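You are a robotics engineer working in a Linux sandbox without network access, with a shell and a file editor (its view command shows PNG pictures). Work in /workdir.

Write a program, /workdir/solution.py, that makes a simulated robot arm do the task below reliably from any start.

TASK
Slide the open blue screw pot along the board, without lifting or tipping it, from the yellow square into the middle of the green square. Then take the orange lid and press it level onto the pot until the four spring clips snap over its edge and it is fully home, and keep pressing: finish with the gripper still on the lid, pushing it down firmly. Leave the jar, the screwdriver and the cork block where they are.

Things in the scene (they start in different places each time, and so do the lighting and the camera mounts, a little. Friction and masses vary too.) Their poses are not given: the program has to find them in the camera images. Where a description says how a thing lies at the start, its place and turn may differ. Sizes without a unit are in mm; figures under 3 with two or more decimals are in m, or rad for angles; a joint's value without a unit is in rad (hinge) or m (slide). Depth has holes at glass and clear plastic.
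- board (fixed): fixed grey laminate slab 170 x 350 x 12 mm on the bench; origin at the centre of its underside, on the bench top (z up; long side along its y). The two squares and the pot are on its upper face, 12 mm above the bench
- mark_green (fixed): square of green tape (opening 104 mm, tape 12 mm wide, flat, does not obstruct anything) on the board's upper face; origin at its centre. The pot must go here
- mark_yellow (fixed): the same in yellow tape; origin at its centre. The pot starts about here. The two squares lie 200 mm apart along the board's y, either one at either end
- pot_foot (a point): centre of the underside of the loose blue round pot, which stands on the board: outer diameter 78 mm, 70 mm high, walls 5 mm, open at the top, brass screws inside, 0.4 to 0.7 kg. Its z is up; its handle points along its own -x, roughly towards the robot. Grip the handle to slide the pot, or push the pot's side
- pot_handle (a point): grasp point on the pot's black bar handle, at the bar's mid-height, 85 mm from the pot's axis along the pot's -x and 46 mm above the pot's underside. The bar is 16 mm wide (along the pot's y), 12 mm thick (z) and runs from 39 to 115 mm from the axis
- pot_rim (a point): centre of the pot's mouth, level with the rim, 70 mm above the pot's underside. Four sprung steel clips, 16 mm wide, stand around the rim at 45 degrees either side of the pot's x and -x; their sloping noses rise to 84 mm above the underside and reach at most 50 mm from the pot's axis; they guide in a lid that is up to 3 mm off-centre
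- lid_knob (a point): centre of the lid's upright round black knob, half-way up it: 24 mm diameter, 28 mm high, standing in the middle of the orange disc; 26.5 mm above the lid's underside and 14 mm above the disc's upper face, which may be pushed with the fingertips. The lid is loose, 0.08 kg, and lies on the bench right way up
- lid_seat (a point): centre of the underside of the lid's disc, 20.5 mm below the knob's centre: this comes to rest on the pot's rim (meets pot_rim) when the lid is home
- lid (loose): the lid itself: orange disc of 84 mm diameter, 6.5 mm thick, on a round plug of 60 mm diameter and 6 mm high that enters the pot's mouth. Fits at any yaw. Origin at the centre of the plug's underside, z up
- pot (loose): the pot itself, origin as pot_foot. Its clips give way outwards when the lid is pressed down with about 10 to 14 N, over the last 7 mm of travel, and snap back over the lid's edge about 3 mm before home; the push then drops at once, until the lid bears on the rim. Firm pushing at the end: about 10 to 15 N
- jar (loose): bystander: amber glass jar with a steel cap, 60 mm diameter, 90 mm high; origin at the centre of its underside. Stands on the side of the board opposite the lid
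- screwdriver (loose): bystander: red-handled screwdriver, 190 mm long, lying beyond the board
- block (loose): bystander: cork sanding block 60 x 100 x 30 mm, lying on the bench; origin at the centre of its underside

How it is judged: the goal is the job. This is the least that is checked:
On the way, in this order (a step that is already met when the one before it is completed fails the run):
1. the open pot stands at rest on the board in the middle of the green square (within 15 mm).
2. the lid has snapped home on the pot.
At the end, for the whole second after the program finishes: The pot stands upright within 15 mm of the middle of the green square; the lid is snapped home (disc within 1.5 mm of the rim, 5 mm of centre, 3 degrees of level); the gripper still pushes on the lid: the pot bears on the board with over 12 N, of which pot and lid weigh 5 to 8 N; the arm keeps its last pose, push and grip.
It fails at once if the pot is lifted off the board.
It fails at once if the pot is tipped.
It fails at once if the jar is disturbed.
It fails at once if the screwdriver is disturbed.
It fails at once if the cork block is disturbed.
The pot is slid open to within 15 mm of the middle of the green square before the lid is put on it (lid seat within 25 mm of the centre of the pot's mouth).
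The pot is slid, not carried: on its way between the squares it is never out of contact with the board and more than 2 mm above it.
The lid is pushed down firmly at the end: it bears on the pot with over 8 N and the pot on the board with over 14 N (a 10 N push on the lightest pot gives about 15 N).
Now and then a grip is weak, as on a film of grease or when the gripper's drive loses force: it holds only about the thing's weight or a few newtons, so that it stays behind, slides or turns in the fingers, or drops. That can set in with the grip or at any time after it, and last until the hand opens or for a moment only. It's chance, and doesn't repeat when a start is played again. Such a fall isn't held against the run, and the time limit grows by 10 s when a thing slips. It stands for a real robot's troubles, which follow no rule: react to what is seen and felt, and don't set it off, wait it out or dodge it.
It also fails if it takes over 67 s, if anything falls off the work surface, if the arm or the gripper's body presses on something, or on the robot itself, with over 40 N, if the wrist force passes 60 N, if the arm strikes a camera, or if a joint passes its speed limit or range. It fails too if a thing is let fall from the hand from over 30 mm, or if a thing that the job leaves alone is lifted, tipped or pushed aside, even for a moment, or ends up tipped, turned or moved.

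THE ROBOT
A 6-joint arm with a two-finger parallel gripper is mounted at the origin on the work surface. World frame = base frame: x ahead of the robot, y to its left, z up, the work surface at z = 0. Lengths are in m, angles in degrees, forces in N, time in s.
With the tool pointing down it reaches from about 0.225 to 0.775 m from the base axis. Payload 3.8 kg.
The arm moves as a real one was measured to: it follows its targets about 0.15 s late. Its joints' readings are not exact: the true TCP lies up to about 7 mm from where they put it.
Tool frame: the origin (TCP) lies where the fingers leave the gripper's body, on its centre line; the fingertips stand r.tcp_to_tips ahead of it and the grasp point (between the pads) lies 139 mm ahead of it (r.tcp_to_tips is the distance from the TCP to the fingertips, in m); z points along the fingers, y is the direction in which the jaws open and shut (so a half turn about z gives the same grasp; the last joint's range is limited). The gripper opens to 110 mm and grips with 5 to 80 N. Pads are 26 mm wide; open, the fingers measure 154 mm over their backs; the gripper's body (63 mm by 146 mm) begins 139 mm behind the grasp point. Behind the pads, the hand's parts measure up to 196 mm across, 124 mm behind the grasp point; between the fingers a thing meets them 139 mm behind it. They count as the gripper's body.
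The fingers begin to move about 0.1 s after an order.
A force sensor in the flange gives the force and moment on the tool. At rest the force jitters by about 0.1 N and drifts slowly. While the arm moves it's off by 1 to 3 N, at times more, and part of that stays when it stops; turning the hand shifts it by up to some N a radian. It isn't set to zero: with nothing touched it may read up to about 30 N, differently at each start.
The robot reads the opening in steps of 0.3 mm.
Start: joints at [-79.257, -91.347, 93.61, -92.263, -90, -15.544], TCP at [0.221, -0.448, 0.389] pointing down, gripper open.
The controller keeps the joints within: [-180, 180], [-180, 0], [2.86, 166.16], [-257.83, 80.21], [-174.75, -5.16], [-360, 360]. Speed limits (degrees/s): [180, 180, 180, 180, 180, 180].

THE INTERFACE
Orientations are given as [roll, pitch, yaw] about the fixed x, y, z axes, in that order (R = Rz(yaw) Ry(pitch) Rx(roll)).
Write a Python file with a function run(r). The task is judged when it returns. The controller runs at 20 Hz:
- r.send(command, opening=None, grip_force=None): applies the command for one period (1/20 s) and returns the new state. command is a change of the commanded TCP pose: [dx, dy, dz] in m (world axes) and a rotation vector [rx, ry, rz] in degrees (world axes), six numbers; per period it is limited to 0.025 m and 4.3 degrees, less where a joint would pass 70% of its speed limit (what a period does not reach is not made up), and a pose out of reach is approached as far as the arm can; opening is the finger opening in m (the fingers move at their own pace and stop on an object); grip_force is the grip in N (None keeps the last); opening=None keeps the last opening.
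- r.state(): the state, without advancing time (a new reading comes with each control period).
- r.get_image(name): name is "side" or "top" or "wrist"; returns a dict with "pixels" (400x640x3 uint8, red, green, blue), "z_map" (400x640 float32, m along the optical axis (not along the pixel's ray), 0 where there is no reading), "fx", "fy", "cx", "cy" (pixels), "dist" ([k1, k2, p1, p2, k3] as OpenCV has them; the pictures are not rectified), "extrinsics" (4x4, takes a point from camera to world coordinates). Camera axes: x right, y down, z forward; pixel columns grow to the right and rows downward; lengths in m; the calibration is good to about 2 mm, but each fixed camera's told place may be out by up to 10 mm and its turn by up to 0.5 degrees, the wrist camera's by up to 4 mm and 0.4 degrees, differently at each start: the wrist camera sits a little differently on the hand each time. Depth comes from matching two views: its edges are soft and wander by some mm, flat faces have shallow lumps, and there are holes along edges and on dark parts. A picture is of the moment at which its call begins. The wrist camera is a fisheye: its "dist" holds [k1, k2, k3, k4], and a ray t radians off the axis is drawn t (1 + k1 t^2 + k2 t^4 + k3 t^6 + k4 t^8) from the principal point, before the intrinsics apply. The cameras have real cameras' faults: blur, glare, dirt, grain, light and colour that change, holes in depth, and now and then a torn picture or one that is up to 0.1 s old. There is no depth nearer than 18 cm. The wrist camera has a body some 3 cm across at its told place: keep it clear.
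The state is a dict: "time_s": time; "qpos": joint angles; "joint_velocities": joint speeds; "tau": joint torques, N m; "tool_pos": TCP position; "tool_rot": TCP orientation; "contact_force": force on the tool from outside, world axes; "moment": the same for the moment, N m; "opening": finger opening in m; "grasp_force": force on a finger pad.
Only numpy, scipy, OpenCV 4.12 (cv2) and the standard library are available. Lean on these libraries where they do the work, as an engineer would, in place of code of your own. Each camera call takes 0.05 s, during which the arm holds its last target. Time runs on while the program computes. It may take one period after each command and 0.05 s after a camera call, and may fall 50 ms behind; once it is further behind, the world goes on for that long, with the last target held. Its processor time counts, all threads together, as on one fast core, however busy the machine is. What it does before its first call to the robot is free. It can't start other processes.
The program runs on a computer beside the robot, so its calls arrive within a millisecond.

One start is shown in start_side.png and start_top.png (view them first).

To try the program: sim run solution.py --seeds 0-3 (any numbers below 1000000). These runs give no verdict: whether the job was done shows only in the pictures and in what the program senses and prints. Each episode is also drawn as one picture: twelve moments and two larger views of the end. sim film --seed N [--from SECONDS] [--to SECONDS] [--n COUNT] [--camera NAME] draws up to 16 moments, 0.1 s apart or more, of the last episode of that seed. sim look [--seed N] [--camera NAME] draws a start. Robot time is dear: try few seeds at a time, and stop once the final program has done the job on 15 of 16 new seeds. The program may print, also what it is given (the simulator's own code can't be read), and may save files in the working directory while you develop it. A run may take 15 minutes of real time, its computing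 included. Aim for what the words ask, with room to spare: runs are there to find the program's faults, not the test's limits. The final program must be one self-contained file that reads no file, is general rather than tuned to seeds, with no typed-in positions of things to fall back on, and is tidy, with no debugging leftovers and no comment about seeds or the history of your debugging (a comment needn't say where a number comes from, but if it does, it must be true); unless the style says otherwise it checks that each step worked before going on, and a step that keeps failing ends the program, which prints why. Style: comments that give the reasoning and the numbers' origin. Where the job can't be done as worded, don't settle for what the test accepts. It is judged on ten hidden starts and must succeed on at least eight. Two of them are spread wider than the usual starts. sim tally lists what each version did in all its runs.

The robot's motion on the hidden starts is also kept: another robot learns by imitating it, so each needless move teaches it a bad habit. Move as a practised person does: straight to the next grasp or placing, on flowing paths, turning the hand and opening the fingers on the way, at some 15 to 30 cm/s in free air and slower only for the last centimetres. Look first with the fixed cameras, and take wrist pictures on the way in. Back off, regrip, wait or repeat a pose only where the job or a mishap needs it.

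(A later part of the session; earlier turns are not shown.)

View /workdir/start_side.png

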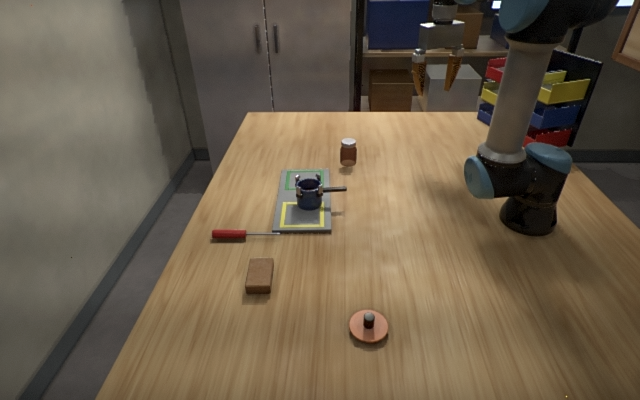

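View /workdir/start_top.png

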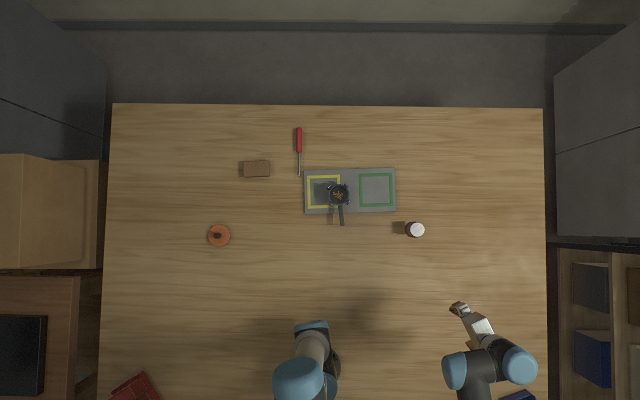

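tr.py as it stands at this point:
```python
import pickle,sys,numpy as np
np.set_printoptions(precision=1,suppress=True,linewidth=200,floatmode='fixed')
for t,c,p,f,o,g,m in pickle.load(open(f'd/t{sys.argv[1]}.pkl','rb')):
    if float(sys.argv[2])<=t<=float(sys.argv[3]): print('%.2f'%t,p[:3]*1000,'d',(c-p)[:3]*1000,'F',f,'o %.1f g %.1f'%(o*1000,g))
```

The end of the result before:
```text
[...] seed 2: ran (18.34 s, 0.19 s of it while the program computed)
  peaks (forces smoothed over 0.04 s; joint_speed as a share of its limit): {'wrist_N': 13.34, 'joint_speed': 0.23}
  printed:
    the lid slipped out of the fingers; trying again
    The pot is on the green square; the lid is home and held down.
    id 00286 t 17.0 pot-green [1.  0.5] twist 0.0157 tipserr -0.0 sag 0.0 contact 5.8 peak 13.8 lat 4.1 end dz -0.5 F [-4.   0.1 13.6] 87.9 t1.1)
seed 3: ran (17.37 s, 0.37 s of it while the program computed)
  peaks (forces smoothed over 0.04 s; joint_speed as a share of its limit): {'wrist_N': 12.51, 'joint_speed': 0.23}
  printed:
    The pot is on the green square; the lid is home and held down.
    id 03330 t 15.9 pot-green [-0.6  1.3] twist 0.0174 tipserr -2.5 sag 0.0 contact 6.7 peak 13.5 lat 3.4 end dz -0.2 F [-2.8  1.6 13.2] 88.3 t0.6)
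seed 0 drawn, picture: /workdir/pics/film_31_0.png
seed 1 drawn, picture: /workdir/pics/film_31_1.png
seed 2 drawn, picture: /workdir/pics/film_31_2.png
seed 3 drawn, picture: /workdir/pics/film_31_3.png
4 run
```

```bash
cd /workdir; sed -n '/> take_lid/,$p' d/l03781.txt | grep -v find_green; python3 tr.py 03781 11.5 16 | awk 'NR%2'; sed -n '/> carry_lid/,$p' d/l00286.txt | head -70
```

View /workdir/pics/film_31_0.png

```text
6.41 > take_lid
6.61 find_circle [ 596.2 -155.2] blueness
6.61 disc_plane D([ 504. -336.] z12.5 t1.0)
6.61 find_circle None orangeness
6.81 find_circle [ 596.3 -155.4] blueness
6.81 disc_plane D([ 504. -336.] z13.0 t2.0)
6.81 find_circle [ 496.5 -339.7] orangeness
7.01 find_circle [ 596.3 -156. ] blueness
7.01 disc_plane D([ 496.5 -339.7] z12.3 t0.5)
7.01 find_circle [ 496.8 -340.6] orangeness
7.21 find_circle [ 596.7 -156.6] blueness
7.21 disc_plane D([ 496.7 -340.1] z13.1 t1.6)
7.21 find_circle None orangeness
7.41 disc_plane D([ 496.7 -340.1] z12.4 t0.4)
7.41 find_circle None orangeness
7.61 disc_plane D([ 496.7 -340.1] z12.4 t0.4)
7.61 find_circle [ 497.6 -342.1] orangeness
7.81 disc_plane D([ 496.8 -340.6] z12.4 t0.3)
7.81 find_circle [ 497.1 -343.1] orangeness
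8.01 disc_plane D([ 497.1 -342.1] z12.3 t0.2)
8.01 find_circle [ 497.3 -342.5] orangeness
8.21 disc_plane D([ 497.3 -342.5] z12.4 t0.1)
8.21 find_circle [ 497.4 -342.1] orangeness
9.01 touch_down 0.0147
9.01 camera_twist 0.006
9.41 close True
9.41 take_lid None
9.41 > carry_lid
9.61 disc_plane D([ 497.  -342.1] z13.7 t0.5)
9.61 find_circle [ 497.7 -341.7] orangeness
9.81 disc_plane D([ 496.8 -342. ] z33.5 t0.7)
9.81 find_circle [ 497.5 -341.9] orangeness
10.01 disc_plane D([ 500.9 -334.9] z76.8 t0.2)
10.01 find_circle [ 501.4 -335.2] orangeness
10.21 disc_plane D([ 517.3 -304.4] z108.5 t1.6)
10.21 find_circle [ 516.6 -304.6] orangeness
10.41 disc_plane D([ 540.2 -260.9] z124.0 t1.7)
10.41 find_circle [ 538.8 -260.1] orangeness
10.61 disc_plane D([ 564.8 -214.7] z133.0 t2.8)
10.61 find_circle [ 563.7 -214.2] orangeness
10.81 disc_plane D([ 585.5 -176.4] z132.6 t2.5)
10.81 find_circle [ 584.6 -176.1] orangeness
11.01 disc_plane D([ 595.8 -157.5] z121.9 t3.2)
11.01 find_circle [ 594.6 -157.7] orangeness
11.21 disc_plane D([ 596.9 -155.5] z110.4 t3.4)
11.21 find_circle [ 595.4 -156.3] orangeness
11.31 carry_lid None
11.31 > push_through_clips
14.01 push_through_clips None
14.01 > bear_down
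14.96 bear_down True
14.96 > lid_is_home
15.01 disc_plane D([ 597.9 -155.2] z90.0 t2.9)
15.01 lid_is_home True
11.51 [ 597.2 -155.1  115.2] d [ 0.0  0.0 -2.0] F [ 0.3  0.3 -0.1] o 17.1 g 50.0
11.61 [ 597.2 -155.0  113.7] d [ 0.0 -0.0 -2.0] F [0.0 0.2 0.6] o 17.1 g 50.0
11.71 [ 597.2 -155.0  112.2] d [ 0.0 -0.0 -2.0] F [0.6 0.1 0.6] o 17.1 g 50.0
11.81 [ 597.2 -155.0  110.7] d [ 0.1 -0.0 -2.0] F [0.5 0.1 0.3] o 17.1 g 50.0
11.91 [ 597.2 -155.0  109.3] d [ 0.0 -0.1 -2.0] F [0.0 1.7 3.4] o 17.4 g 50.0
12.01 [ 597.3 -154.9  108.1] d [-0.1 -0.1 -1.6] F [-0.2  1.6  3.5] o 17.4 g 50.0
12.11 [ 597.3 -154.9  107.2] d [-0.1 -0.1 -1.1] F [-0.8  1.6  6.9] o 17.4 g 50.0
12.21 [ 597.4 -155.0  106.7] d [-0.2 -0.0 -0.7] F [0.2 0.5 1.7] o 24.9 g 0.1
12.31 [ 597.2 -155.0  106.2] d [ 0.0 -0.0 -0.1] F [-0.1  0.5  1.2] o 31.2 g 0.0
12.41 [ 597.2 -155.1  106.1] d [ 0.0  0.0 -0.8] F [-0.2  0.6  1.3] o 31.8 g 0.0
12.51 [ 597.3 -155.1  105.6] d [-0.1  0.0 -1.8] F [0.5 0.9 1.4] o 32.1 g 0.0
12.61 [ 597.2 -155.1  104.3] d [ 0.0  0.0 -2.0] F [0.5 0.6 1.4] o 32.1 g 0.0
12.71 [ 597.2 -155.1  102.9] d [-0.0  0.0 -2.1] F [0.5 0.2 1.4] o 32.1 g 0.0
12.81 [ 597.3 -155.0  101.4] d [-0.1 -0.0 -2.1] F [0.8 0.9 1.2] o 32.1 g 0.0
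12.91 [ 597.2 -155.0   99.9] d [-0.0 -0.0 -1.7] F [ 0.3 -0.1  1.2] o 32.1 g 0.0
13.01 [ 597.2 -155.0   98.6] d [-0.0 -0.0 -1.3] F [ 0.8 -0.3  1.6] o 32.1 g 0.1
13.11 [ 597.3 -155.1   97.8] d [-0.0  0.0 -1.2] F [0.5 0.5 2.6] o 32.1 g 0.7
13.21 [ 597.3 -155.1   97.1] d [-0.1  0.1 -1.3] F [0.2 0.3 4.4] o 32.1 g 1.5
13.31 [ 597.5 -155.1   96.4] d [-0.2  0.1 -1.5] F [-0.2  0.4  6.0] o 32.1 g 2.4
13.41 [ 597.5 -155.2   95.8] d [-0.3  0.1 -1.7] F [-0.8  0.8  7.6] o 32.1 g 3.2
13.51 [ 597.6 -155.2   95.2] d [-0.4  0.1 -1.8] F [-0.7  1.3  9.0] o 32.1 g 3.8
13.61 [ 597.7 -155.2   94.5] d [-0.5  0.1 -1.9] F [-0.1  1.2 10.2] o 32.1 g 4.4
13.71 [ 597.8 -155.2   93.7] d [-0.5  0.1 -1.9] F [0.6 0.8 8.7] o 32.1 g 3.9
13.81 [ 597.7 -155.2   92.8] d [-0.5  0.1 -1.9] F [0.6 1.2 9.6] o 32.1 g 4.2
13.91 [ 597.8 -155.2   92.2] d [-0.6  0.1 -2.0] F [-0.1  1.7 11.8] o 32.1 g 5.1
14.01 [ 597.9 -155.2   91.5] d [-0.6  0.2 -2.2] F [-0.5  2.0 13.3] o 32.1 g 5.9
14.11 [ 598.0 -155.2   91.0] d [-0.8  0.2 -1.6] F [-0.5  2.1 14.4] o 32.1 g 6.5
14.21 [ 598.0 -155.2   90.7] d [-0.7  0.2 -1.3] F [-0.5  2.0 14.7] o 32.1 g 6.6
14.31 [ 598.0 -155.2   90.7] d [-0.8  0.2 -1.2] F [-0.6  2.0 14.5] o 32.1 g 6.6
14.41 [ 598.0 -155.2   90.8] d [-0.8  0.2 -1.2] F [-0.6  2.1 14.3] o 32.1 g 6.5
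14.51 [ 598.0 -155.2   90.8] d [-0.8  0.2 -1.2] F [-0.5  2.1 14.2] o 32.1 g 6.4
14.61 [ 598.0 -155.2   90.9] d [-0.8  0.2 -1.2] F [-0.5  1.8 13.9] o 32.1 g 6.3
14.71 [ 597.9 -155.3   90.9] d [-0.7  0.2 -1.2] F [-0.3  1.9 13.6] o 32.1 g 6.2
14.81 [ 597.9 -155.2   90.9] d [-0.7  0.2 -1.2] F [-0.2  1.9 13.5] o 32.1 g 6.1
14.91 [ 598.0 -155.2   90.9] d [-0.7  0.2 -1.2] F [-0.4  1.9 13.3] o 32.1 g 6.1
9.44 > carry_lid
9.64 disc_plane D([ 644.9 -279.7] z12.5 t0.7)
9.64 find_circle [ 645.3 -279. ] orangeness
9.84 disc_plane D([ 644.7 -279.7] z12.9 t1.3)
9.84 find_circle [ 645.4 -279.1] orangeness
10.39 > find_lid_again
10.44 lid_candidates D([ 645.6 -275.3] z12.5 t0.0) D([ 649.6 -275.3] z24.5 t0.0) D([ 657.6 -275.3] z53.5 t0.0) D([ 573.6 -271.3] z96.0 t0.0)
10.44 disc_plane D([ 645.3 -279.8] z12.4 t0.1)
10.44 find_circle [ 645.1 -278.7] orangeness
10.64 disc_plane D([ 645.1 -278.7] z12.3 t0.1)
10.64 find_circle [ 645.2 -278.9] orangeness
10.64 find_lid_again None
10.64 > take_lid
10.84 disc_plane D([ 645.2 -278.9] z12.3 t0.5)
10.84 find_circle [ 645.1 -278.9] orangeness
11.04 disc_plane D([ 645.1 -278.9] z12.2 t0.4)
11.04 find_circle [ 645.4 -278.8] orangeness
11.24 disc_plane D([ 645.3 -278.9] z12.3 t0.1)
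11.24 find_circle [ 645.4 -278.8] orangeness
11.44 disc_plane D([ 645.4 -278.8] z12.3 t0.1)
11.44 find_circle [ 645.5 -278.9] orangeness
12.34 touch_down 0.0145
12.74 close True
12.74 take_lid None
12.74 > carry_lid
12.94 disc_plane D([ 644.9 -278.2] z13.3 t1.1)
12.94 find_circle [ 645.3 -277.7] orangeness
13.14 disc_plane D([ 644.7 -278.2] z33.5 t0.1)
13.14 find_circle [ 645.1 -277.6] orangeness
13.34 disc_plane D([ 642.4 -268.9] z75.6 t0.7)
13.34 find_circle [ 642.6 -268.2] orangeness
13.54 disc_plane D([ 633.6 -232.8] z112.4 t0.7)
13.54 find_circle [ 633.8 -232. ] orangeness
13.74 disc_plane D([ 621.6 -184.7] z131.5 t0.7)
13.74 find_circle [ 621.7 -184.1] orangeness
13.94 disc_plane D([ 608.8 -133.3] z140.9 t0.5)
13.94 find_circle [ 609.  -132.7] orangeness
14.14 disc_plane D([596.  -82.4] z142.8 t0.3)
14.14 find_circle [596.4 -81.9] orangeness
14.34 disc_plane D([585.7 -41.6] z137.4 t0.3)
14.34 find_circle [586.1 -41.3] orangeness
14.54 disc_plane D([580.6 -22.2] z123.2 t0.3)
14.54 find_circle [581.  -22.2] orangeness
14.74 disc_plane D([579.8 -20.1] z111.1 t0.2)
14.74 find_circle [580.2 -20.3] orangeness
14.84 carry_lid None
14.84 > push_through_clips
16.39 push_through_clips None
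16.39 > bear_down
16.99 bear_down True
16.99 > lid_is_home
17.04 disc_plane D([580.1 -19.8] z87.9 t1.1)
17.04 lid_is_home True
```

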